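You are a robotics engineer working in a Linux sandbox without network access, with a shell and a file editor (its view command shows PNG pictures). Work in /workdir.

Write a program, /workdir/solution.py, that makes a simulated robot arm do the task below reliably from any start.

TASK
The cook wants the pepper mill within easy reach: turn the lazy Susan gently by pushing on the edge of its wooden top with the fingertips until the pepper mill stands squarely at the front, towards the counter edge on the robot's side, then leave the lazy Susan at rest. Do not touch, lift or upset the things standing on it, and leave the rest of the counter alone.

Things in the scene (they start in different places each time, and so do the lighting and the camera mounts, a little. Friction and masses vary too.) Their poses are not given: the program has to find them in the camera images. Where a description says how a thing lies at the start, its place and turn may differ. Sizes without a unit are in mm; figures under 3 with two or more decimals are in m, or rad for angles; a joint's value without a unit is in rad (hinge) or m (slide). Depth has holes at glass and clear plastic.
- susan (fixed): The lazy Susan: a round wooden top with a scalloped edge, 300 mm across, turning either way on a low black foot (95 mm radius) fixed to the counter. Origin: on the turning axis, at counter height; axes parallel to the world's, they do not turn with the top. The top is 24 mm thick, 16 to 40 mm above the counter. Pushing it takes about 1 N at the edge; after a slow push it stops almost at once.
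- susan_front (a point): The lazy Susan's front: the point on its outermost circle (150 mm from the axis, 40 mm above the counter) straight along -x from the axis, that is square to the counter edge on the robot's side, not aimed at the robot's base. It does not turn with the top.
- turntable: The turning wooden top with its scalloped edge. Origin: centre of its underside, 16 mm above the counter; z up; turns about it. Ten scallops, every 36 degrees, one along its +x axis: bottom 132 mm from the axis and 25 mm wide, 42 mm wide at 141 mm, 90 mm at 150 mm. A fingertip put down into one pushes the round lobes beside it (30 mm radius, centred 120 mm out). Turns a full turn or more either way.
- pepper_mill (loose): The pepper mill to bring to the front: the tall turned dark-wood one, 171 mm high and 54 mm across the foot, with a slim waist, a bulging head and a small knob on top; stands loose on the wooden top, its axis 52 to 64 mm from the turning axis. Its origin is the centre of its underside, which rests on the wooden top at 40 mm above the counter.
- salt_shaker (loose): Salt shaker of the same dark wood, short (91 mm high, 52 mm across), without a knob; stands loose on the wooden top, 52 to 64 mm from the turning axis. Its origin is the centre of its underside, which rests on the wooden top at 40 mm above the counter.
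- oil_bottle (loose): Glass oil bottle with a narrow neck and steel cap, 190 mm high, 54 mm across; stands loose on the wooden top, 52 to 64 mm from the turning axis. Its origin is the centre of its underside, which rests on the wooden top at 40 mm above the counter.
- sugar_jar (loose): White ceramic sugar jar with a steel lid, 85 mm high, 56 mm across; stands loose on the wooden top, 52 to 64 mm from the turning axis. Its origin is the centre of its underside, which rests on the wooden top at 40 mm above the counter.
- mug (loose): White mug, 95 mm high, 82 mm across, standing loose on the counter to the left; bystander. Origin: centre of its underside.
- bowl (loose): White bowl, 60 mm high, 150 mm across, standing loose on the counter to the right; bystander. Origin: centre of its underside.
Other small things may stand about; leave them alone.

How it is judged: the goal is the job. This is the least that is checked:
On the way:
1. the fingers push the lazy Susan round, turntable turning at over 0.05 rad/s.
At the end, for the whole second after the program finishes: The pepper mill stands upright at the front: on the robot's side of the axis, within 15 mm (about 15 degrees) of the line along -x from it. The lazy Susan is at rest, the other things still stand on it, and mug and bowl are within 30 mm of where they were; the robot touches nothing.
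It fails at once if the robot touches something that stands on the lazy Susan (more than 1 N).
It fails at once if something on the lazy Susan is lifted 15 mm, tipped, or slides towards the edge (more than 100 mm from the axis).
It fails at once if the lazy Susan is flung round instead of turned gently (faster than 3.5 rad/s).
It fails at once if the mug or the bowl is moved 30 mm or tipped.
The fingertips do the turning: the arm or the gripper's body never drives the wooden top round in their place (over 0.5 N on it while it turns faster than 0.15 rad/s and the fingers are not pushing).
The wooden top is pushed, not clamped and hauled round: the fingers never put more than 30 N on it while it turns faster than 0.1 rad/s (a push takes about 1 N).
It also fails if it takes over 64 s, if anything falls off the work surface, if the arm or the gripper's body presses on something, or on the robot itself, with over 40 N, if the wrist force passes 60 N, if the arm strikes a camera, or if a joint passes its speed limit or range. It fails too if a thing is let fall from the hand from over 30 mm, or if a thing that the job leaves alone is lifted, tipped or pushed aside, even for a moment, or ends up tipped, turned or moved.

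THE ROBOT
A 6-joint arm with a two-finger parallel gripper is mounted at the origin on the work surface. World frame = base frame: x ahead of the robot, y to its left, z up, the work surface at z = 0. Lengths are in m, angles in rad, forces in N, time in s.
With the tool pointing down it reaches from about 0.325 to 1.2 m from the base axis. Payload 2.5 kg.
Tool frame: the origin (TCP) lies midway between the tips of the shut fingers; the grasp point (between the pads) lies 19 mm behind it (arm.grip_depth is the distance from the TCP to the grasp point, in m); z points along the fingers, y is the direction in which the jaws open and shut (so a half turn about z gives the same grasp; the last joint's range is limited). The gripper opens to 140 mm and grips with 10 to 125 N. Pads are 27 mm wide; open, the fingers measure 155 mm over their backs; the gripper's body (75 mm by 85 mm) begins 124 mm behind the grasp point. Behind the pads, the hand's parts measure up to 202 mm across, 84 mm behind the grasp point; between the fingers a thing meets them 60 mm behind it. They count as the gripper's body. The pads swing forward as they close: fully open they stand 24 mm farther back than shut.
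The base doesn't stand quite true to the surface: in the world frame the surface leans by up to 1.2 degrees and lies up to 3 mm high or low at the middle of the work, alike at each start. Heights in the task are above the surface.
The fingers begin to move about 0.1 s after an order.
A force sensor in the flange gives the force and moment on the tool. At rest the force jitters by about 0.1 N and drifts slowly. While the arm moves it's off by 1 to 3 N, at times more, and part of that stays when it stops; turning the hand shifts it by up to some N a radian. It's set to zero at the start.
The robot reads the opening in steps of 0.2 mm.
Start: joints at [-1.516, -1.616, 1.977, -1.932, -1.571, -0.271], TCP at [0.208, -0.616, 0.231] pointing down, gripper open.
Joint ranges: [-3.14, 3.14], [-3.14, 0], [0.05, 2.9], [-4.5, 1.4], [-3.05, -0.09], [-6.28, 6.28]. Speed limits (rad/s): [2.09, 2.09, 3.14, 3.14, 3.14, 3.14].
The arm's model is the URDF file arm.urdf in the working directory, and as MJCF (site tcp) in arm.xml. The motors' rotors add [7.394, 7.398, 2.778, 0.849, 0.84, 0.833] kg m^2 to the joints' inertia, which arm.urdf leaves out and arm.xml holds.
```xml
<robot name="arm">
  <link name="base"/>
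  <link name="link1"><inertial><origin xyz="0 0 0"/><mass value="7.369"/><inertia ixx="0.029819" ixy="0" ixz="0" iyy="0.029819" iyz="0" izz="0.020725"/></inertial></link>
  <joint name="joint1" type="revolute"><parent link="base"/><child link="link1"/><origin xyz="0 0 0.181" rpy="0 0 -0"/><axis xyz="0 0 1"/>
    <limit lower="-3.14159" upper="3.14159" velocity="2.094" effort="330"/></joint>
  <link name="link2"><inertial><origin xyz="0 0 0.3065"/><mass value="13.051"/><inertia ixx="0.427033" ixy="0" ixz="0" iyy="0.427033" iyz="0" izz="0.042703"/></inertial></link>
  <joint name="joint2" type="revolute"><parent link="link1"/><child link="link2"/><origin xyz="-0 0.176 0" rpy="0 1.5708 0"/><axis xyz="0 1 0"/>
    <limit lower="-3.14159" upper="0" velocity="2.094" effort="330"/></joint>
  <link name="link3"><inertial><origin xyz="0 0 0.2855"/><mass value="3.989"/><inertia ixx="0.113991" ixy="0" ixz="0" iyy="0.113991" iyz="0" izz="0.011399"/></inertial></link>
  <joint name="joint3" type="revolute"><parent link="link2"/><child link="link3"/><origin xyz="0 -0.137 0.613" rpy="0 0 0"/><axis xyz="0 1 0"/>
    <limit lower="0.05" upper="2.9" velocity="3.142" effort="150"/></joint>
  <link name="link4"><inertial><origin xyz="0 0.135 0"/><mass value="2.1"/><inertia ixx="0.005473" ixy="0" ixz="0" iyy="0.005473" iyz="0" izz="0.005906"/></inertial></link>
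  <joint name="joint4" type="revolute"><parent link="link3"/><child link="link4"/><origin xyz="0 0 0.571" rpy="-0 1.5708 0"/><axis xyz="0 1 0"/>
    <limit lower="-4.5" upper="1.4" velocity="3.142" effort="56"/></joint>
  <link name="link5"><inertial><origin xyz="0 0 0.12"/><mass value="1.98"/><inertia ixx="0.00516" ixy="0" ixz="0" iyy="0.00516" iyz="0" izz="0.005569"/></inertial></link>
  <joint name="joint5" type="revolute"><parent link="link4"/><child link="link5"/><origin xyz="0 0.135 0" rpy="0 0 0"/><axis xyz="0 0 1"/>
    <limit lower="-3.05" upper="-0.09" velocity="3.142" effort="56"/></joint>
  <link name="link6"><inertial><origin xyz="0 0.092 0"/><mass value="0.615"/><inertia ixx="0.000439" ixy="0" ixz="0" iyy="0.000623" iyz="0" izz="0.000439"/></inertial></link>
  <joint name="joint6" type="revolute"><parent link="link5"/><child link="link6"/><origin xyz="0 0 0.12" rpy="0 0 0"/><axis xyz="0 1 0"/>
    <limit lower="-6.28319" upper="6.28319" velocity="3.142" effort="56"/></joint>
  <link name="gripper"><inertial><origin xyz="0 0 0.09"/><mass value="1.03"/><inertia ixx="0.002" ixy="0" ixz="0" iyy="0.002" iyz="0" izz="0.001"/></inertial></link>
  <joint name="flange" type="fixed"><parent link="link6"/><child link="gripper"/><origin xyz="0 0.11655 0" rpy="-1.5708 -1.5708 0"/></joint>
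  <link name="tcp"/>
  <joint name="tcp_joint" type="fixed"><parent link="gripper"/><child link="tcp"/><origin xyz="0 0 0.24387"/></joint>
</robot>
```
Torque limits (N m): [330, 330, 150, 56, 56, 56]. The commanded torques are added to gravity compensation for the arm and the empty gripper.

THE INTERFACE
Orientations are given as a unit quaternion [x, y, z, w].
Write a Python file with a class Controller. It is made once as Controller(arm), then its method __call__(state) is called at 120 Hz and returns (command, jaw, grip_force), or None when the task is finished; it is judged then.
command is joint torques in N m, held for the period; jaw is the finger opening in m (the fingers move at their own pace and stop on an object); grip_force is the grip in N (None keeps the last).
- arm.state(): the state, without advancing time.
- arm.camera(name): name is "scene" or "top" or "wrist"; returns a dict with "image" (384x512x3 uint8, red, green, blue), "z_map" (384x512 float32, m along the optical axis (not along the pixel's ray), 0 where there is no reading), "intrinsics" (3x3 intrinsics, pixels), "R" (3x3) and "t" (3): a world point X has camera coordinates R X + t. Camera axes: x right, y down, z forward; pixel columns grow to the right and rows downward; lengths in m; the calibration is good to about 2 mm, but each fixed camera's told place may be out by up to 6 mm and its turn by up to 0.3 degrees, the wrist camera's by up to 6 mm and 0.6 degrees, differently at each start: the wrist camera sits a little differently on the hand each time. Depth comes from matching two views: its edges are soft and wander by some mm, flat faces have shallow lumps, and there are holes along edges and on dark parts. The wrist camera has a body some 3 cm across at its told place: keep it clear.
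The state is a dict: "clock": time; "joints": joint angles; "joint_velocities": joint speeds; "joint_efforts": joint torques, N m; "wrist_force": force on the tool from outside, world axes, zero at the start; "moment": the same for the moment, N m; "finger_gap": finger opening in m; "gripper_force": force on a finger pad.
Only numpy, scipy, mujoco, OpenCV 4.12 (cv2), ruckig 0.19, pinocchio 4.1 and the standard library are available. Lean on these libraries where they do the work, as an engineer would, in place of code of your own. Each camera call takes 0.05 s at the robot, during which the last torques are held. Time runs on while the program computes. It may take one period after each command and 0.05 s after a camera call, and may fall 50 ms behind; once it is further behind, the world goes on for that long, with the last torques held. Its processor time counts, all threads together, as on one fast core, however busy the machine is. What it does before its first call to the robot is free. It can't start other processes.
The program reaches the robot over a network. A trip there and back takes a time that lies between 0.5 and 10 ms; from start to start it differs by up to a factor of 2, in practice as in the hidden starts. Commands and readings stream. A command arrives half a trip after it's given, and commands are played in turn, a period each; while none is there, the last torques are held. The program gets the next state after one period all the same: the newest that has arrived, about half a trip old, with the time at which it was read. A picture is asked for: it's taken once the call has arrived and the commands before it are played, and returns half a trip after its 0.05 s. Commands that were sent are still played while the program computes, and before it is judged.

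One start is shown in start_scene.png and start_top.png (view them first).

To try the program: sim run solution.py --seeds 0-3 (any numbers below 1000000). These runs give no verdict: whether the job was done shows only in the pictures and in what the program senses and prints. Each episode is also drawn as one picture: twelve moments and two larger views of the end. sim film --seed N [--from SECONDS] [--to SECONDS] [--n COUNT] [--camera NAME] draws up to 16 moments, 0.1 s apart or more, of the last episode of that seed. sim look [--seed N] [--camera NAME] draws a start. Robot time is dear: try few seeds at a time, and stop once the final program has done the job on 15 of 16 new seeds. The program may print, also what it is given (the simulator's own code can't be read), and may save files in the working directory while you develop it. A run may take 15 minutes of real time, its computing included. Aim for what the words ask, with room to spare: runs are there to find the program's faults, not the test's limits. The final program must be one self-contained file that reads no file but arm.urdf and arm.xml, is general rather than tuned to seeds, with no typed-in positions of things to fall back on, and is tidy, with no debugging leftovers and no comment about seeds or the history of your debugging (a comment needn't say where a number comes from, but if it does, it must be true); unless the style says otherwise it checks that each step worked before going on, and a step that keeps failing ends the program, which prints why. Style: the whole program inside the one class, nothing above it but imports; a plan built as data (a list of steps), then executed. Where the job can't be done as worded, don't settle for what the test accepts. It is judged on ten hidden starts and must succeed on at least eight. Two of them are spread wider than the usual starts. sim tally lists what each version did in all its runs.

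View /workdir/start_scene.png

View /workdir/start_top.png

```bash
cd /workdir; ls -la; cat arm.xml; sim --help; sim run --help; sim look --help; nproc
```

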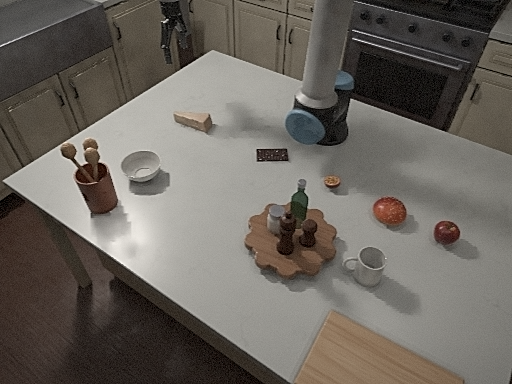

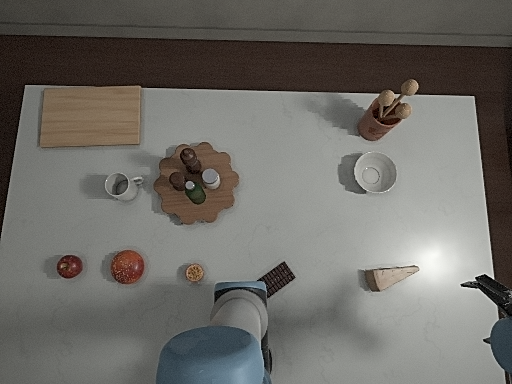

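```text
total 596
drwxr-xr-x  3 agent agent   4096 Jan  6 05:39 .
drwxr-xr-x 23 root  root    4096 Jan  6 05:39 ..
-rw-r--r--  1 agent agent   2862 Jan  1  1970 arm.urdf
-rw-r--r--  1 agent agent   1916 Jan  1  1970 arm.xml
drwxr-xr-x  2 agent agent   4096 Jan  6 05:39 pics
-rw-r--r--  1 agent agent 315745 Jan  1  1970 start_scene.png
-rw-r--r--  1 agent agent 270202 Jan  1  1970 start_top.png
<mujoco model="arm">
  <compiler angle="radian" eulerseq="XYZ"/>
  <worldbody>
    <body name="link1" pos="0 0 0.181" euler="0 0 -0">
      <joint name="joint1" axis="0 0 1" range="-3.14159 3.14159" armature="7.39"/>
      <inertial pos="0 0 0" mass="7.369" fullinertia="0.029819 0.029819 0.020725 0 0 0"/>
      <body name="link2" pos="-0 0.176 0" euler="0 1.5708 0">
        <joint name="joint2" axis="0 1 0" range="-3.14159 0" armature="7.4"/>
        <inertial pos="0 0 0.3065" mass="13.051" fullinertia="0.427033 0.427033 0.042703 0 0 0"/>
        <body name="link3" pos="0 -0.137 0.613" euler="0 0 0">
          <joint name="joint3" axis="0 1 0" range="0.05 2.9" armature="2.78"/>
          <inertial pos="0 0 0.2855" mass="3.989" fullinertia="0.113991 0.113991 0.011399 0 0 0"/>
          <body name="link4" pos="0 0 0.571" euler="-0 1.5708 0">
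            <joint name="joint4" axis="0 1 0" range="-4.5 1.4" armature="0.849"/>
            <inertial pos="0 0.135 0" mass="2.1" fullinertia="0.005473 0.005473 0.005906 0 0 0"/>
            <body name="link5" pos="0 0.135 0" euler="0 0 0">
              <joint name="joint5" axis="0 0 1" range="-3.05 -0.09" armature="0.84"/>
              <inertial pos="0 0 0.12" mass="1.98" fullinertia="0.00516 0.00516 0.005569 0 0 0"/>
              <body name="link6" pos="0 0 0.12" euler="0 0 0">
                <joint name="joint6" axis="0 1 0" range="-6.28319 6.28319" armature="0.833"/>
                <inertial pos="0 0.092 0" mass="0.615" fullinertia="0.000439 0.000623 0.000439 0 0 0"/>
                <body name="gripper" pos="0 0.11655 0" euler="-1.5708 -1.5708 0">
                  <inertial pos="0 0 0.090" mass="1.03" diaginertia="0.002 0.002 0.001"/>
                  <site name="tcp" pos="0 0 0.24387"/>
                </body>
              </body>
            </body>
          </body>
        </body>
      </body>
    </body>
  </worldbody>
</mujoco>usage: sim [-h] {run,look,film,tally} ...

positional arguments:
  {run,look,film,tally}

options:
  -h, --help            show this help message and exit
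usage: sim run [-h] [--seeds SEEDS] [--film] program

positional arguments:
  program

options:
  -h, --help     show this help message and exit
  --seeds SEEDS
  --film
usage: sim look [-h] [--seed SEED] [--camera CAMERA]

options:
  -h, --help       show this help message and exit
  --seed SEED
  --camera CAMERA
4
```

```bash
cd /workdir; for s in 1 2 3 4 5 6; do sim look --seed $s --camera top; done; sim look --seed 1 --camera wrist; ls pics; sim tally; python3 -c "import mujoco, pinocchio, ruckig, cv2; print('ok')"; python3 -c "import matplotlib; print('mpl')"
```

```text
picture: /workdir/pics/look_1.png
picture: /workdir/pics/look_2.png
picture: /workdir/pics/look_3.png
picture: /workdir/pics/look_4.png
picture: /workdir/pics/look_5.png
picture: /workdir/pics/look_6.png
picture: /workdir/pics/look_7.png
look_1.png
look_2.png
look_3.png
look_4.png
look_5.png
look_6.png
look_7.png
no runs yet
ok
Traceback (most recent call last):
  File "<string>", line 1, in <module>
    import matplotlib; print('mpl')
    ^^^^^^^^^^^^^^^^^
ModuleNotFoundError: No module named 'matplotlib'
```

```bash
cd /workdir; python3 -c "
import cv2,numpy as np
im=[cv2.imread(f'pics/look_{i}.png') for i in range(1,8)]
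print([i.shape for i in im])
cv2.imwrite('m.png',np.vstack([np.hstack(im[:3]),np.hstack(im[3:6])]))"
```

View /workdir/m.png

View /workdir/pics/look_7.png

```text
[(384, 512, 3), (384, 512, 3), (384, 512, 3), (384, 512, 3), (384, 512, 3), (384, 512, 3), (384, 512, 3)]
```

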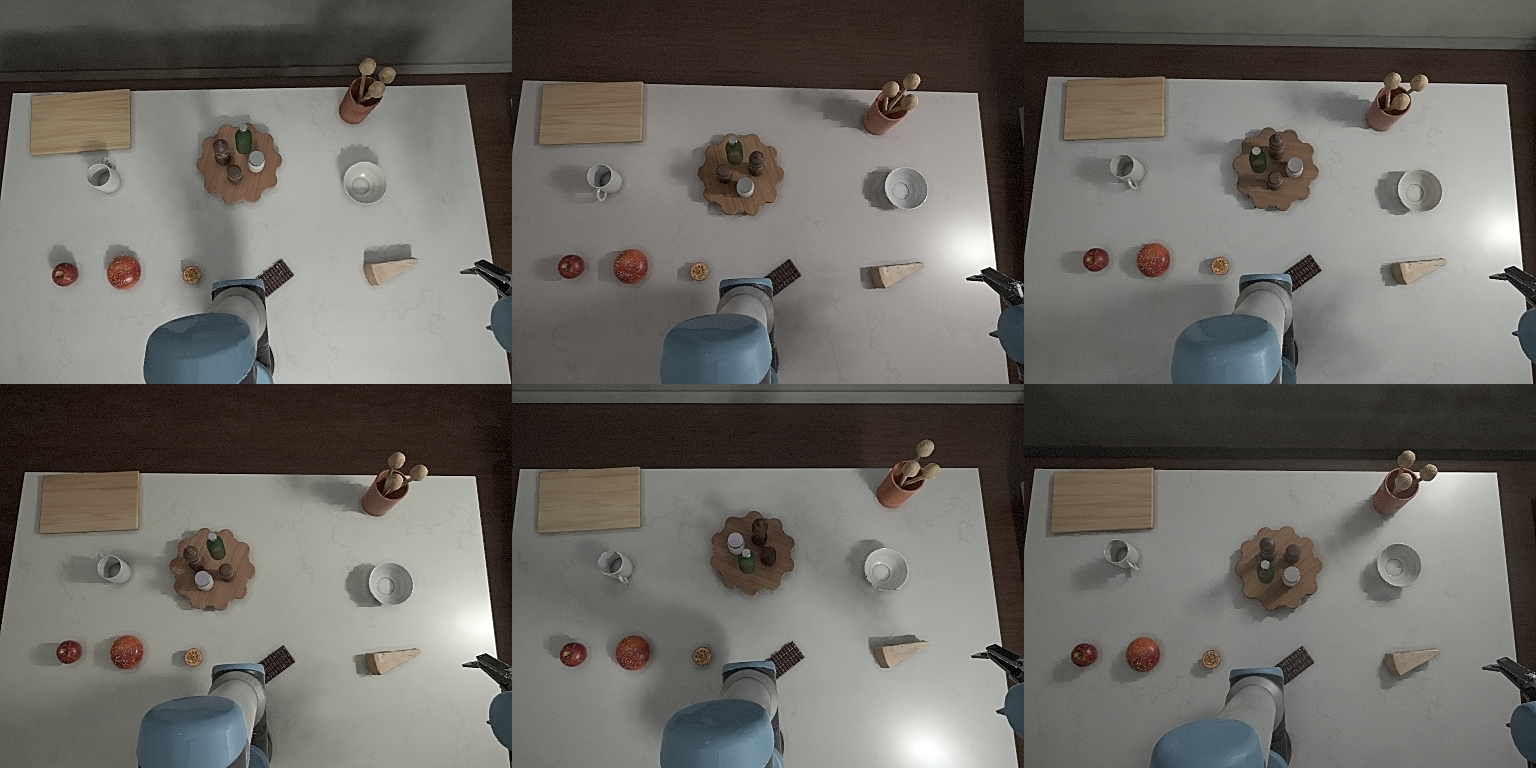

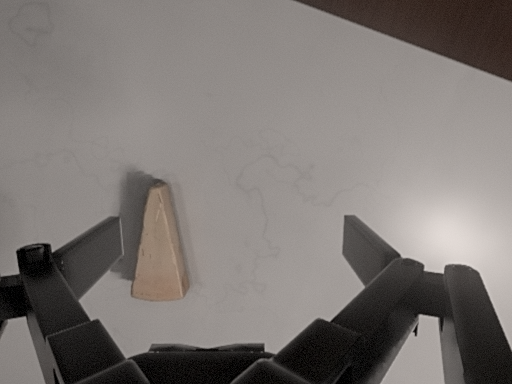

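```bash
cd /workdir; mkdir -p data; cat > probe.py <<'E'
import numpy as np, pickle, time
class Controller:
    def __init__(s, arm):
        s.arm=arm; s.n=0
        print([a for a in dir(arm) if not a.startswith('_')], arm.grip_depth)
    def __call__(s, st):
        if s.n==0:
            d={k:s.arm.camera(k) for k in ('scene','top','wrist')}
            d['top2']=s.arm.camera('top')
            d['state']=st
            pickle.dump(d,open('data/p_%d.pkl'%(time.time()*10%1e7),'wb'))
            print(st)
            for k in ('scene','top','wrist'):
                print(k,d[k]['intrinsics'],d[k]['R'],-d[k]['R'].T@d[k]['t'])
        s.n+=1
        if s.n>5: return None
        return np.zeros(6),0.14,None
E
sim run probe.py --seeds 0-2; ls data
```

```text
seed 0: ran (1.54 s)
  peaks (forces smoothed over 0.04 s; joint_speed as a share of its limit): {'wrist_N': 0.42, 'joint_speed': 0.0}
  printed:
    ['MotionError', 'camera', 'grip_depth', 'state'] 0.0188
    {'clock': 0.0, 'joints': array([-1.51600336, -1.61593646,  1.97831597, -1.93160701, -1.57079839,
           -0.27101674]), 'joint_velocities': array([ 8.55540508e-04, -4.90269245e-04, -1.72657050e-03, -7.15491551e-04,
           -1.42233346e-03, -5.68071052e-05]), 'joint_efforts': array([-2.92157574e-01, -4.02100950e+01, -4.46329430e+01, -4.30632341e+00,
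           -3.07755988e-02,  1.95089282e-02]), 'wrist_force': array([0., 0., 0.]), 'moment': array([-7.75301503e-05, -1.09087398e-03,  6.59881018e-04]), 'gripper_force': 0.0, 'finger_gap': 0.140008}
    scene [[400.13789781   0.         251.88854589]
     [  0.         400.13789781 188.42550284]
     [  0.           0.           1.        ]] [[-0.56879754  0.82247495  0.00207764]
     [ 0.62231432  0.43202171 -0.65274967]
     [-0.53776783 -0.36998946 -0.75757083]] [1.26739406 0.50499419 1.09749558]
    top [[347.48834588   0.         246.58325338]
     [  0.         347.48834588 193.552946  ]
     [  0.           0.           1.        ]] [[-0.00731328 -0.99997095  0.00215002]
     [-0.98129053  0.00676295 -0.19241403]
     [ 0.1923939  -0.00351697 -0.98131148]] [ 0.31949838 -0.02083664  1.17686602]
    wrist [[328.30346291   0.         251.26642546]
     [  0.         328.30346291 191.11010937]
     [  0.           0.           1.        ]] [[-9.47257293e-01 -3.20473051e-01 -8.03109455e-04]
     [-3.14089930e-01  9.27886462e-01  2.00933394e-01]
     [-6.36485434e-02  1.90587871e-01 -9.79604576e-01]] [ 0.22118392 -0.68031343  0.45426059]
seed 1: ran (1.55 s)
  peaks (forces smoothed over 0.04 s; joint_speed as a share of its limit): {'wrist_N': 0.42, 'joint_speed': 0.0}
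  printed:
    ['MotionError', 'camera', 'grip_depth', 'state'] 0.0188
    {'clock': 0.0, 'joints': array([-1.5159956 , -1.61592934,  1.97830514, -1.93161474, -1.5707962 ,
           -0.2709962 ]), 'joint_velocities': array([-3.19653652e-04,  3.38160677e-04, -1.47592185e-03, -7.89337112e-05,
            1.84786505e-03,  1.42601805e-03]), 'joint_efforts': array([-2.81646958e-01, -4.02736526e+01, -4.46089541e+01, -4.29912544e+00,
            2.27841617e-02,  4.52570631e-02]), 'wrist_force': array([0., 0., 0.]), 'moment': array([0.01264385, 0.00842875, 0.00476434]), 'gripper_force': 0.0, 'finger_gap': 0.140008}
    scene [[400.13789781   0.         251.88854589]
     [  0.         400.13789781 188.42550284]
     [  0.           0.           1.        ]] [[-5.45263720e-01  8.38264245e-01  7.28431924e-04]
     [ 6.31999924e-01  4.11666024e-01 -6.56587527e-01]
     [-5.50693718e-01 -3.57552989e-01 -7.54249487e-01]] [1.27054196 0.48356136 1.05915911]
    top [[347.48834588   0.         246.58325338]
     [  0.         347.48834588 193.552946  ]
     [  0.           0.           1.        ]] [[-1.97787742e-02 -9.99795119e-01 -4.30361015e-03]
     [-9.79480358e-01  2.02400307e-02 -2.00520746e-01]
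     [ 2.00566769e-01  2.49247051e-04 -9.79680003e-01]] [ 0.30179851 -0.01025366  1.19775748]
    wrist [[328.30346291   0.         251.26642546]
     [  0.         328.30346291 191.11010937]
     [  0.           0.           1.        ]] [[-9.47257293e-01 -3.20473051e-01 -8.03109455e-04]
     [-3.14089930e-01  9.27886462e-01  2.00933394e-01]
     [-6.36485434e-02  1.90587871e-01 -9.79604576e-01]] [ 0.22118288 -0.68031369  0.45426025]
seed 2: ran (1.55 s)
  peaks (forces smoothed over 0.04 s; joint_speed as a share of its limit): {'wrist_N': 0.42, 'joint_speed': 0.0}
  printed:
    ['MotionError', 'camera', 'grip_depth', 'state'] 0.0188
    {'clock': 0.0, 'joints': array([-1.51598514, -1.61592908,  1.97831014, -1.93160773, -1.57080465,
           -0.27098997]), 'joint_velocities': array([-0.00053158, -0.00072288,  0.00105597,  0.00060495,  0.00102441,
           -0.0013064 ]), 'joint_efforts': array([-2.91983454e-01, -4.03163768e+01, -4.46348372e+01, -4.30728965e+00,
           -2.63776240e-02, -3.47922507e-02]), 'wrist_force': array([0., 0., 0.]), 'moment': array([-0.0001941 ,  0.00183688,  0.00138518]), 'gripper_force': 0.0, 'finger_gap': 0.140008}
    scene [[400.13789781   0.         251.88854589]
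     [  0.         400.13789781 188.42550284]
     [  0.           0.           1.        ]] [[-0.56078654  0.82769122 -0.02111168]
     [ 0.62965271  0.40977443 -0.66001695]
     [-0.53763921 -0.38342165 -0.750954  ]] [1.28683309 0.51114408 1.08344082]
    top [[347.48834588   0.         246.58325338]
     [  0.         347.48834588 193.552946  ]
     [  0.           0.           1.        ]] [[ 0.01411012 -0.99949717  0.02839563]
     [-0.98048996 -0.01939904 -0.19560961]
     [ 0.1960621  -0.02508156 -0.98027066]] [0.31317839 0.00670431 1.20316385]
    wrist [[328.30346291   0.         251.26642546]
     [  0.         328.30346291 191.11010937]
     [  0.           0.           1.        ]] [[-9.47257293e-01 -3.20473051e-01 -8.03109455e-04]
     [-3.14089930e-01  9.27886462e-01  2.00933394e-01]
     [-6.36485434e-02  1.90587871e-01 -9.79604576e-01]] [ 0.22117632 -0.68031614  0.45426261]
seed 0 drawn, picture: /workdir/pics/film_3_0.png
seed 1 drawn, picture: /workdir/pics/film_3_1.png
seed 2 drawn, picture: /workdir/pics/film_3_2.png
3 run
p_2148562.pkl
p_2148564.pkl
p_2148567.pkl
```

```bash
cd /workdir; cat > v.py <<'E'
import numpy as np,cv2,pickle,glob
def cloud(c):
    z=c['z_map'];K=c['intrinsics'];v,u=np.indices(z.shape)
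    P=np.stack([(u-K[0,2])/K[0,0]*z,(v-K[1,2])/K[1,1]*z,z],-1)
    return (P-c['t'])@c['R']
def hv(c):
    P=cloud(c);h=cv2.applyColorMap(np.clip((P[...,2]+.02)/.27*255,0,255).astype('u1'),cv2.COLORMAP_TURBO);h[c['z_map']==0]=0;return h
if __name__=='__main__':
  rows=[]
  for f in sorted(glob.glob('data/p_*')):
    d=pickle.load(open(f,'rb'));r=[]
    for k in('top','scene'):
        c=d[k];p=c['intrinsics']@(c['R']@np.array([.62,.08,.08])+c['t']);u,v=(p[:2]/p[2]).astype(int)
        for im in(c['image'][...,::-1],hv(c)):
            r.append(cv2.resize(im[v-75:v+75,u-75:u+75],None,fx=2.7,fy=2.7,interpolation=cv2.INTER_NEAREST))
    rows.append(np.hstack(r))
  cv2.imwrite('m.png',np.vstack(rows))
E
python3 v.py
```

View /workdir/m.png

View /workdir/pics/film_3_0.png

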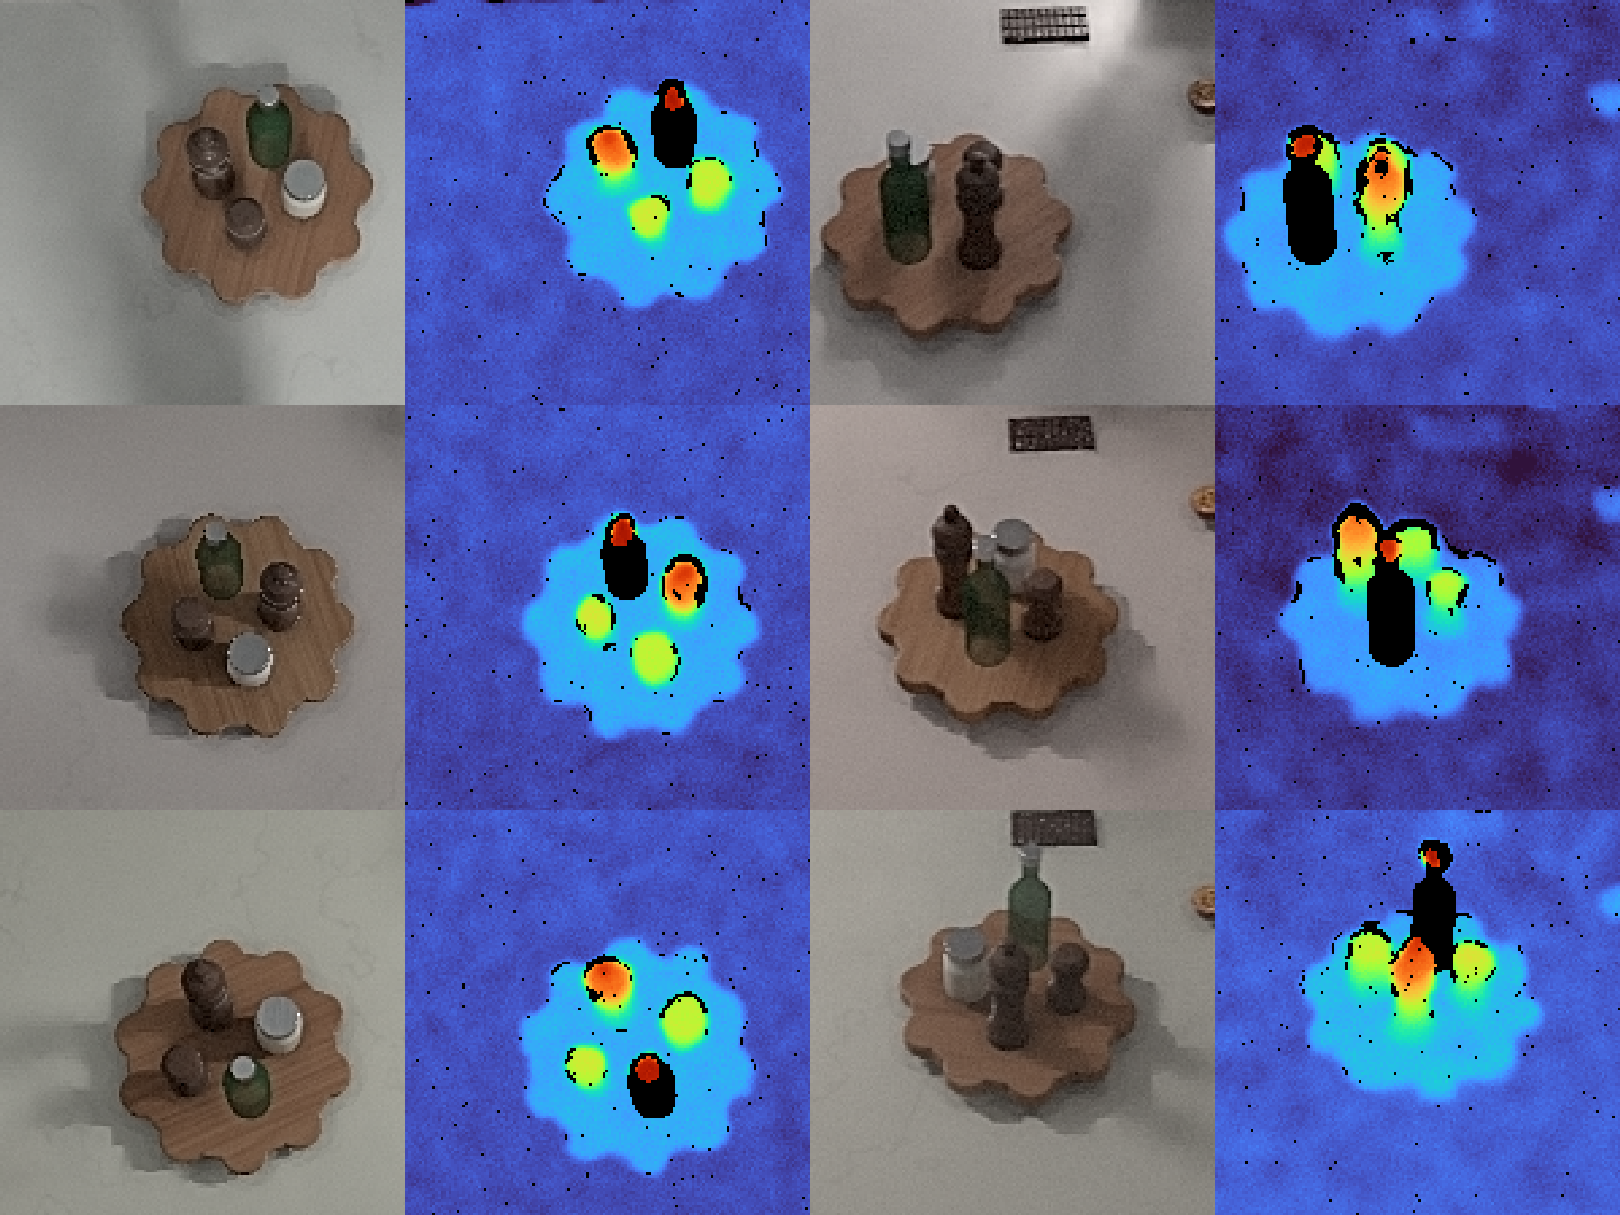

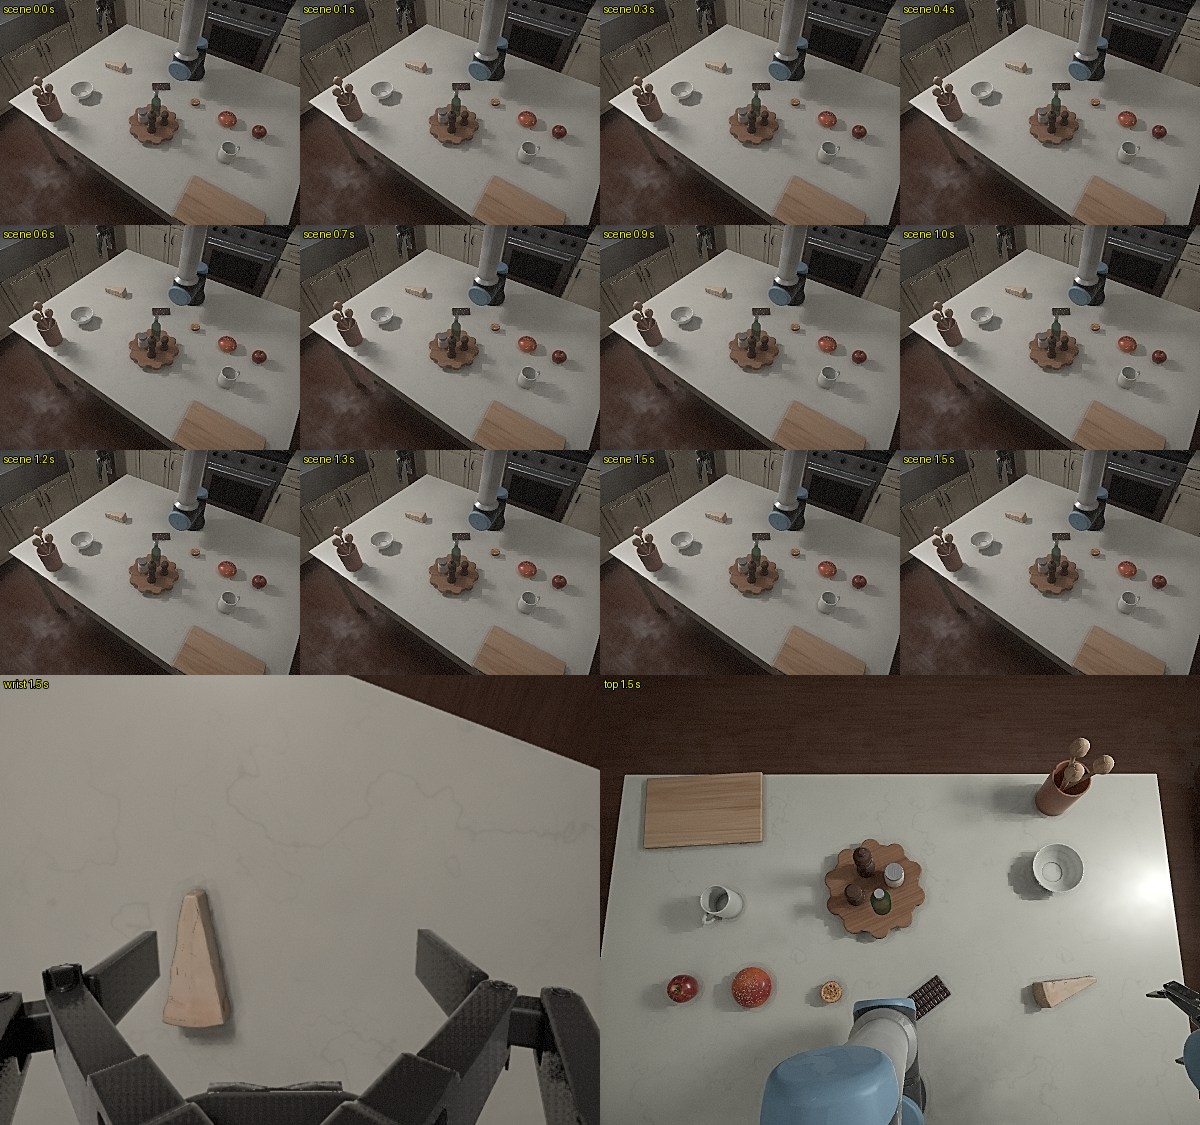

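```bash
cd /workdir; cat > probe2.py <<'E'
import numpy as np, pickle, time, mujoco, ruckig, cv2
from scipy.interpolate import CubicSpline
from scipy.spatial.transform import Rotation
class Controller:
    def __init__(s, arm):
        s.arm=arm; s.m=mujoco.MjModel.from_xml_path('arm.xml'); s.m.opt.gravity[:]=0; s.d=mujoco.MjData(s.m)
        s.st=arm.state(); s.q=s.st['joints'].copy(); s.v=np.zeros(6); s.a=np.zeros(6); s.I=np.zeros(6); s.jaw=.14
        s.g=s.run(); s.log=[]
    def fk(s,q):
        s.d.qpos[:]=q; mujoco.mj_kinematics(s.m,s.d); mujoco.mj_comPos(s.m,s.d)
        return s.d.site_xpos[0].copy(), s.d.site_xmat[0].reshape(3,3).copy()
    def ik(s,p,R,q):
        J=np.zeros((6,6))
        for _ in range(20):
            p0,R0=s.fk(q); e=np.r_[p-p0,Rotation.from_matrix(R@R0.T).as_rotvec()]
            if abs(e).max()<1e-6: break
            mujoco.mj_jacSite(s.m,s.d,J[:3],J[3:],0); q=q+np.linalg.solve(J,e)
        return q
    def move(s,p,yaw,T):
        p0,R0=s.fk(s.q); qs=[s.q]
        u=np.linspace(0,1,25)
        for k in u[1:]: qs.append(s.ik(p0+k*(p-p0),Rotation.from_euler('z',k*yaw).as_matrix()@R0,qs[-1]))
        sp=CubicSpline(u,qs)
        for _ in range(5): yield
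        t0=s.st['clock']
        while s.st['clock']-t0<T+.4:
            x=min(1,(s.st['clock']-t0)/T); k=10*x**3-15*x**4+6*x**5; kd=30*x*x*(1-x)**2/T; kdd=(60*x-180*x*x+120*x**3)/T/T
            s.q=sp(k); s.v=sp(k,1)*kd; s.a=sp(k,2)*kd*kd+sp(k,1)*kdd
            yield
    def run(s):
        D={k:s.arm.camera(k) for k in ('scene','top','wrist')}
        p,R=s.fk(s.q); c=D['wrist']; print(R, R.T@(-c['R'].T@c['t']-p))
        c=D['top'];z=c['z_map'];K=c['intrinsics'];v,u=np.indices(z.shape)
        P=(np.stack([(u-K[0,2])/K[0,0]*z,(v-K[1,2])/K[1,1]*z,z],-1)-c['t'])@c['R']
        m=((abs(P[...,2]-.045)<.018)&(z>0)).astype('f4'); sc=cv2.blur(m,(70,70)); v,u=np.unravel_index(sc.argmax(),sc.shape)
        ctr=P[v-45:v+45,u-45:u+45][m[v-45:v+45,u-45:u+45]>0].mean(0); print(ctr)
        yield from s.move(np.r_[p[:2],.32],0,1)
        yield from s.move(np.r_[ctr[:2],.32],-.33,2.5)
        D['a']=s.arm.camera('wrist'); D['qa']=s.st['joints']
        yield from s.move(np.r_[ctr[:2],.32],np.pi/2,2)
        D['c']=s.arm.camera('wrist')
        yield from s.move(np.r_[ctr[:2],.32],np.pi/2,2)
        D['b']=s.arm.camera('wrist')
        yield from s.move(np.r_[ctr[:2],.32],np.pi/2,2)
        D['d']=s.arm.camera('wrist')
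        s.jaw=0
        for _ in range(240): yield
        D['shut']=s.arm.camera('wrist');D['shut_s']=s.arm.camera('scene')
        D['log']=np.array(s.log)
        pickle.dump(D,open('data/w_%d.pkl'%(ctr[0]*1e5),'wb'))
    def __call__(s, st):
        s.st=st
        try: next(s.g)
        except StopIteration: return None
        e=s.q-st['joints']; s.I+=e/120
        s.d.qpos[:]=st['joints']; s.d.qvel[:]=s.v
        s.d.qacc[:]=s.a+500*e+36*(s.v-st['joint_velocities'])+2000*s.I
        mujoco.mj_inverse(s.m,s.d); tau=s.d.qfrc_inverse.copy()
        s.log.append(np.r_[st['clock'],e,tau,s.v,st['wrist_force'],s.fk(s.q)[0]-s.fk(st['joints'])[0],st['finger_gap']])
        return tau,s.jaw,20
E
sim run probe2.py --seeds 3-5; python3 -c "
from v import *
np.set_printoptions(precision=1,suppress=True,linewidth=200)
rows=[]
for f in sorted(glob.glob('data/w_*')):
    d=pickle.load(open(f,'rb'))
    rows.append(np.hstack([d['a']['image'][...,::-1],hv(d['a']),hv(d['b']),d['shut' if len(rows) else 'shut_s']['image'][...,::-1]]))
cv2.imwrite('m.png',np.vstack(rows))
for l in d['log'][::25]: print('%.2f'%l[0],l[1:7]*1e3,l[7:13],l[13:19],l[19:22],l[22:]*1e3)
"
```

View /workdir/m.png

```text
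seed 3: ran (15.49 s)
  peaks (forces smoothed over 0.04 s; joint_speed as a share of its limit): {'wrist_N': 1.09, 'joint_speed': 0.5}
  printed:
    [[ 3.20073953e-01 -9.47392558e-01 -7.87500010e-05]
     [-9.47391363e-01 -3.20073679e-01  1.56401459e-03]
     [-1.50694158e-03 -4.25993261e-04 -9.99998774e-01]] [ 0.06553986  0.00826372 -0.22401184]
    [ 0.59680863 -0.01310806  0.04828326]
seed 4: ran (15.48 s)
  peaks (forces smoothed over 0.04 s; joint_speed as a share of its limit): {'wrist_N': 1.23, 'joint_speed': 0.63}
  printed:
    [[ 3.20073420e-01 -9.47392737e-01 -8.82928909e-05]
     [-9.47391519e-01 -3.20073155e-01  1.57676005e-03]
     [-1.52207121e-03 -4.21031046e-04 -9.99998753e-01]] [ 0.06554254  0.00825879 -0.22401801]
    [0.56172387 0.10779007 0.04170692]
seed 5: ran (15.49 s)
  peaks (forces smoothed over 0.04 s; joint_speed as a share of its limit): {'wrist_N': 1.13, 'joint_speed': 0.51}
  printed:
    [[ 3.20084254e-01 -9.47389077e-01 -8.52709939e-05]
     [-9.47387902e-01 -3.20083997e-01  1.54855949e-03]
     [-1.49438223e-03 -4.14884802e-04 -9.99998797e-01]] [ 0.06554176  0.00826916 -0.2240102 ]
    [ 0.60941263 -0.00083016  0.04102845]
seed 3 drawn, picture: /workdir/pics/film_6_3.png
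seed 4 drawn, picture: /workdir/pics/film_6_4.png
seed 5 drawn, picture: /workdir/pics/film_6_5.png
3 run
0.00 [0. 0. 0. 0. 0. 0.] [-0.1 -0.8  0.1  0.  -0.   0. ] [0. 0. 0. 0. 0. 0.] [0. 0. 0.] [  0.   0.   0. 140.]
0.37 [ 0.   0.  -0.   0.1  0.  -0. ] [ 0.3 -5.1 -3.6  0.7  0.  -0. ] [ 0.  -0.  -0.1  0.1 -0.   0. ] [ 0.  -0.1 -0.7] [  0.   0.   0. 140.]
0.57 [ 0.  -0.  -0.   0.1 -0.  -0. ] [ 0.8 -2.7 -2.9  0.5 -0.1 -0. ] [ 0.  -0.1 -0.2  0.3  0.  -0. ] [-0.1 -0.5 -1. ] [  0.    0.1   0.  140. ]
0.78 [ 0.   0.  -0.   0.1 -0.   0.1] [-0.8  2.4  1.2 -0.1  0.   0. ] [ 0.  -0.1 -0.2  0.3  0.  -0. ] [ 0.3 -0.1 -0.3] [  0.   0.  -0. 140.]
0.99 [ 0.  0. -0. -0. -0. -0.] [-0.6  3.7  3.9 -0.5 -0.   0.1] [ 0.  -0.  -0.1  0.1 -0.  -0. ] [-0.1  0.4  1.3] [ -0.  -0.   0. 140.]
1.20 [-0.  -0.  -0.  -0.1 -0.   0. ] [ 1.  -1.3 -0.5 -0.   0.   0. ] [-0. -0. -0.  0.  0.  0.] [ 0.2 -0.7 -0.5] [ -0.   -0.1   0.1 140. ]
1.41 [-0.  -0.   0.  -0.1  0.  -0. ] [ 0.1 -0.2 -0.1 -0.1 -0.  -0. ] [-0. -0. -0.  0.  0.  0.] [ 0.4 -0.6 -0.6] [  0.  -0.   0. 140.]
1.62 [ 0.  -0.   0.1 -0.   0.   0. ] [-0.3 -0.9 -0.  -0.  -0.  -0. ] [-0. -0. -0.  0.  0.  0.] [ 0.2 -0.7 -0.4] [  0.   0.  -0. 140.]
1.82 [ 0.  0.  0. -0. -0.  0.] [ 4.7 -5.4  1.7  0.1  0.1  0.5] [ 0.  -0.   0.   0.   0.   0.1] [-0.1 -1.  -0.9] [  0.   0.  -0. 140.]
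2.03 [ 0. -0.  0. -0.  0.  0.] [ 8.  -9.6  2.1  0.2  0.1  1. ] [ 0.2 -0.2  0.1  0.   0.   0.2] [-0.  -1.3  0.3] [  0.  -0.   0. 140.]
2.24 [ 0.1 -0.   0.1 -0.  -0.   0.2] [11.7 -9.1  2.1  0.3  0.2  1.3] [ 0.3 -0.3  0.2  0.   0.   0.5] [-1.  -1.2 -0.1] [  0.    0.1  -0.  140. ]
2.45 [ 0.2 -0.   0.   0.  -0.   0.2] [14.1 -3.6  0.4  0.3  0.1  1.6] [ 0.6 -0.3  0.3  0.1  0.   0.7] [-0.6 -2.1  0.7] [  0.1   0.1  -0.  140. ]
2.66 [ 0.2  0.  -0.  -0.  -0.   0.3] [14.9  4.2 -0.9  0.   0.1  1.7] [ 0.8 -0.3  0.2  0.1  0.   1. ] [ 0.5 -0.6  0.1] [  0.1   0.   -0.  140. ]
2.87 [ 0.3  0.1 -0.   0.  -0.   0.4] [ 9.5 11.9 -1.8 -0.3  0.   1.3] [ 1.  -0.1  0.1  0.   0.   1.3] [-0.5 -0.3 -0.7] [  0.1   0.1  -0.  140. ]
3.08 [ 0.2  0.1 -0.1 -0.  -0.   0.2] [ 0.2 12.  -2.2 -0.3 -0.   0.3] [ 1.1  0.1 -0.1 -0.   0.   1.3] [ 0.3  0.5 -0.7] [  0.1   0.    0.  140. ]
3.28 [-0.   0.1 -0.1 -0.   0.  -0.1] [-7.1  5.3 -1.2 -0.  -0.1 -0.6] [ 0.9  0.3 -0.2 -0.1  0.   1.1] [0.6 0.  1.3] [  0.1  -0.    0.  140. ]
3.49 [-0.2  0.  -0.   0.   0.  -0.2] [-9.7 -1.4  0.2  0.1 -0.2 -0.9] [ 0.6  0.3 -0.2 -0.1  0.   0.7] [ 0.  -0.  -0.5] [  0.   -0.1   0.  140. ]
3.70 [-0.2 -0.   0.   0.   0.1 -0.3] [-9.5 -4.2  1.2  0.1 -0.2 -1. ] [ 0.3  0.2 -0.1 -0.   0.   0.4] [ 1.5  1.  -0. ] [ -0.   -0.1  -0.  140. ]
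3.91 [-0.2 -0.1  0.1  0.   0.1 -0.4] [-6.9 -4.7  0.7  0.  -0.1 -0.8] [ 0.1  0.1 -0.  -0.   0.   0.1] [ 1.4  0.1 -0.6] [ -0.   -0.1  -0.  140. ]
4.12 [-0.1 -0.1  0.1  0.   0.  -0.2] [-1.3 -0.5  0.1 -0.  -0.  -0.1] [ 0.  0. -0. -0.  0.  0.] [ 1.  -0.5  0.1] [ -0.   -0.1  -0.  140. ]
4.33 [-0.1 -0.1  0.   0.   0.  -0.1] [-0.6 -0.3 -0.4 -0.   0.   0. ] [ 0.  0. -0. -0.  0.  0.] [ 0.9 -0.7  0.1] [ -0.   -0.1   0.  140. ]
4.53 [-0. -0.  0.  0. -0. -0.] [-0.5  0.2 -0.2 -0.  -0.1  0. ] [ 0.  0. -0. -0.  0.  0.] [ 0.5 -0.3  0.4] [ -0.  -0.  -0. 140.]
4.79 [ 0.   0.  -0.   0.  -0.  -0.1] [ 0.2  0.3 -0.   0.   0.  -1.2] [ 0.   0.  -0.   0.  -0.  -0.1] [ 1.1 -0.8 -0.2] [  0.   0.  -0. 140.]
5.00 [ 0.  -0.   0.   0.  -0.  -0.2] [ 0.3  0.4  0.2  0.   0.  -2.2] [ 0.   0.  -0.   0.  -0.  -0.5] [ 0.3 -0.   0.1] [ -0.  -0.  -0. 140.]
5.21 [ 0.   0.   0.  -0.   0.  -0.3] [ 0.1  0.8 -0.2 -0.  -0.  -2.2] [ 0.  0. -0.  0. -0. -1.] [ 0.2 -0.7  0.6] [  0.   0.  -0. 140.]
5.42 [ 0.  -0.  -0.  -0.  -0.  -0.5] [ 0.1 -0.3  0.  -0.1  0.  -1.8] [ 0.   0.  -0.   0.  -0.  -1.3] [ 0.4 -0.4 -0.2] [  0.   0.   0. 140.]
5.62 [-0.   0.   0.   0.  -0.  -0.3] [-0.4  0.3  0.1  0.  -0.1 -0.9] [ 0.   0.  -0.   0.  -0.  -1.5] [-1.  -0.9 -0.5] [ -0.  -0.  -0. 140.]
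5.83 [-0.   0.   0.   0.   0.  -0.1] [ 0.7 -0.2  0.   0.1  0.1  0.2] [ 0.   0.  -0.   0.  -0.  -1.4] [-1.4 -1.8  0.5] [ -0.  -0.  -0. 140.]
6.04 [-0.  -0.  -0.  -0.  -0.   0.1] [ 0.  -0.6 -0.4 -0.   0.   1.1] [ 0.  0. -0.  0. -0. -1.] [-0.2 -2.6 -0.4] [  0.  -0.   0. 140.]
6.25 [ 0.  -0.   0.  -0.  -0.   0.4] [ 0.2 -0.4  0.  -0.  -0.   1.6] [ 0.   0.  -0.   0.  -0.  -0.6] [-1.3 -2.2 -0.5] [ -0.   0.   0. 140.]
6.46 [ 0.  -0.  -0.   0.   0.   0.4] [ 0.1 -0.4  0.1 -0.1  0.   1.2] [ 0.   0.  -0.  -0.  -0.  -0.2] [-1.  -1.9 -0.3] [ -0.   0.   0. 140.]
6.67 [-0.  -0.  -0.   0.  -0.   0.4] [ 0.2 -0.9 -0.9 -0.1 -0.   0. ] [ 0.  0. -0. -0. -0. -0.] [-1.1 -2.4 -0.2] [ -0.  -0.   0. 140.]
6.88 [ 0.   0.   0.  -0.   0.   0.2] [ 0.3 -0.   0.2  0.   0.  -0. ] [ 0.  0. -0. -0. -0. -0.] [-1.1 -2.5  0.1] [  0.   0.  -0. 140.]
7.13 [ 0.1  0.1  0.1 -0.1 -0.   0.2] [-0.   1.   1.   0.1  0.  -0. ] [ 0.  0. -0. -0. -0. -0.] [-1.4 -2.7 -0.1] [ -0.    0.   -0.1 140. ]
7.34 [ 0.  -0.  -0.   0.   0.  -0.1] [ 0.3 -0.8 -0.1 -0.   0.  -1.5] [ 0.   0.  -0.  -0.  -0.  -0.2] [-1.7 -2.5 -0. ] [ -0.   0.   0. 140.]
7.55 [ 0.   0.  -0.  -0.  -0.  -0.3] [-0.1  0.1 -0.5 -0.1 -0.1 -2.2] [ 0.   0.  -0.  -0.  -0.  -0.6] [-1.7 -2.6 -0.1] [  0.   0.   0. 140.]
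7.76 [-0.   0.  -0.  -0.   0.  -0.4] [-0.3 -0.2  0.  -0.  -0.  -2.2] [ 0.   0.   0.  -0.  -0.  -1.1] [-0.9 -2.6 -0.1] [  0.  -0.   0. 140.]
7.97 [ 0.  -0.   0.   0.   0.  -0.5] [ 0.4  0.6  0.3  0.1  0.  -1.6] [ 0.  -0.   0.  -0.  -0.  -1.4] [-0.1 -3.1  0.1] [ -0.   0.  -0. 140.]
8.18 [-0.  -0.  -0.   0.  -0.  -0.3] [ 0.4 -0.6 -0.   0.   0.  -0.7] [ 0.  -0.   0.  -0.  -0.  -1.5] [-0.5 -4.3 -0.1] [  0.  -0.   0. 140.]
8.38 [-0. -0. -0.  0.  0. -0.] [-0.2 -0.9 -0.2 -0.   0.   0.4] [ 0.  -0.   0.  -0.  -0.  -1.3] [-0.2 -4.1 -1.1] [  0.  -0.   0. 140.]
8.59 [-0.  -0.   0.   0.   0.   0.2] [-0.2 -0.6 -0.2 -0.1 -0.   1.2] [ 0.  -0.   0.  -0.  -0.  -0.9] [ 0.6 -3.8  0.1] [ -0.   0.  -0. 140.]
8.80 [ 0.   0.  -0.  -0.   0.   0.4] [ 0.3  0.7  0.  -0.   0.   1.6] [ 0.  -0.   0.  -0.  -0.  -0.5] [ 0.9 -4.3  0.2] [  0.   0.   0. 140.]
9.01 [-0.   0.  -0.  -0.  -0.   0.4] [-0.4  0.4  0.2  0.   0.1  1. ] [-0.  -0.   0.  -0.   0.  -0.1] [ 0.7 -4.6 -0.3] [  0.  -0.  -0. 140.]
9.22 [ 0.   0.  -0.   0.  -0.   0.3] [ 0.3 -0.4 -0.1  0.   0.  -0. ] [-0. -0.  0. -0.  0. -0.] [ 1.  -4.4  0.1] [ -0.  -0.  -0. 140.]
9.43 [-0.  -0.  -0.  -0.   0.   0.1] [ 0.4 -0.2  0.2  0.  -0.   0. ] [-0. -0.  0. -0.  0. -0.] [ 0.9 -4.3  0.5] [  0.   0.   0. 140.]
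9.68 [ 0. -0. -0. -0.  0. -0.] [ 0.1 -0.9 -0.4  0.   0.1 -0.5] [-0. -0.  0. -0.  0. -0.] [ 1.  -4.5  0.4] [  0.    0.    0.1 140. ]
9.89 [-0.   0.   0.   0.  -0.  -0.1] [-0.2 -0.1 -0.6 -0.1 -0.  -1.7] [-0.  -0.   0.  -0.   0.  -0.3] [ 0.4 -4.3  0.1] [ -0.  -0.  -0. 140.]
10.10 [-0.  -0.  -0.  -0.   0.  -0.3] [-0.3 -0.3 -0.2 -0.   0.  -2.3] [-0.  -0.   0.  -0.   0.  -0.8] [ 1.1 -4.   0. ] [  0.  -0.   0. 140.]
10.31 [ 0.  -0.  -0.  -0.  -0.  -0.4] [ 0.7 -0.3 -0.1 -0.  -0.  -2. ] [-0.  -0.   0.  -0.   0.  -1.2] [ 1.5 -4.2  0.1] [  0.  -0.   0. 140.]
10.52 [-0.   0.  -0.  -0.1  0.  -0.4] [ 0.1 -0.5  0.  -0.   0.  -1.4] [-0.  -0.   0.  -0.   0.  -1.4] [ 1.1 -3.7 -0.1] [  0.  -0.   0. 140.]
10.72 [-0.   0.   0.   0.  -0.  -0.2] [-0.1  0.2  0.3  0.   0.  -0.3] [-0.  -0.   0.  -0.   0.  -1.4] [ 3.2 -3.6  0.2] [ -0.  -0.  -0. 140.]
10.93 [ 0. -0.  0.  0.  0.  0.] [-0.3  0.4  0.2  0.1  0.   0.7] [-0.  -0.   0.  -0.   0.  -1.2] [ 2.6 -3.1  0. ] [ -0.   0.   0. 140.]
11.14 [ 0.  -0.  -0.  -0.  -0.   0.2] [-0.3 -0.3 -0.3  0.  -0.   1.3] [-0.  -0.   0.  -0.   0.  -0.8] [ 3.5 -2.2  0.1] [  0.   0.   0. 140.]
11.35 [ 0.  -0.  -0.   0.  -0.   0.4] [ 0.4 -1.1 -0.4 -0.1  0.1  1.5] [-0.  -0.   0.   0.   0.  -0.3] [ 3.4 -2.3 -0.4] [ -0.  -0.   0. 140.]
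11.56 [ 0.  -0.  -0.   0.   0.   0.5] [-0.3 -0.1 -0.5 -0.1  0.   0.6] [-0. -0.  0.  0.  0. -0.] [ 3.1 -2.2 -0.1] [ -0.   0.   0. 140.]
11.77 [ 0.   0.  -0.  -0.   0.   0.3] [ 0.  -0.8 -0.3 -0.   0.   0.1] [-0. -0.  0.  0.  0. -0.] [ 2.8 -2.  -0.1] [  0.   0.   0. 140.]
11.97 [ 0.  -0.  -0.  -0.   0.   0.1] [ 0.3  1.1  0.2  0.  -0.  -0. ] [-0. -0.  0.  0.  0. -0.] [ 3.  -2.   0.1] [  0.   0.   0. 140.]
12.23 [ 0.  0.  0. -0. -0.  0.] [ 0.6 -0.4 -0.2 -0.   0.   0. ] [-0. -0.  0.  0.  0. -0.] [ 3.1 -2.2 -0.4] [ -0.   0.  -0. 130.]
12.44 [ 0.  0. -0.  0. -0.  0.] [-0.3  0.5  0.   0.   0.  -0. ] [-0. -0.  0.  0.  0. -0.] [ 3.  -2.2 -0.3] [ 0.   0.   0.  78.1]
12.65 [-0. -0. -0. -0. -0.  0.] [ 0.5  0.   0.   0.  -0.   0. ] [-0. -0.  0.  0.  0. -0.] [ 3.  -2.3 -0.1] [-0. -0.  0. 26.]
12.86 [-0.  0. -0.  0. -0.  0.] [-0.4 -0.1  0.   0.1  0.1  0. ] [-0. -0.  0.  0.  0. -0.] [ 2.5 -2.6 -0.2] [ 0. -0.  0.  0.]
13.07 [-0.  0.  0.  0.  0.  0.] [-0.3  0.1 -0.   0.   0.   0. ] [-0. -0.  0.  0.  0. -0.] [ 2.8 -2.3  0. ] [-0.  0. -0.  0.]
13.28 [-0. -0. -0. -0. -0. -0.] [ 0.   0.7  0.2  0.  -0.   0. ] [-0. -0.  0.  0.  0. -0.] [ 3.1 -2.6 -0. ] [ 0. -0.  0.  0.]
13.48 [ 0.  0.  0.  0.  0. -0.] [-0.1  1.3  0.6  0.   0.   0. ] [-0. -0.  0.  0.  0. -0.] [ 2.9 -2.3 -0.5] [-0.  0. -0.  0.]
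13.69 [-0. -0.  0. -0.  0. -0.] [-0.4  0.8  0.3 -0.   0.1  0. ] [-0. -0.  0.  0.  0. -0.] [ 2.6 -2.7 -0.4] [-0. -0.  0.  0.]
13.90 [ 0. -0.  0. -0. -0.  0.] [ 0.8  0.   0.4  0.  -0.   0. ] [-0. -0.  0.  0.  0. -0.] [ 3.  -2.3 -0.4] [-0.  0. -0.  0.]
```

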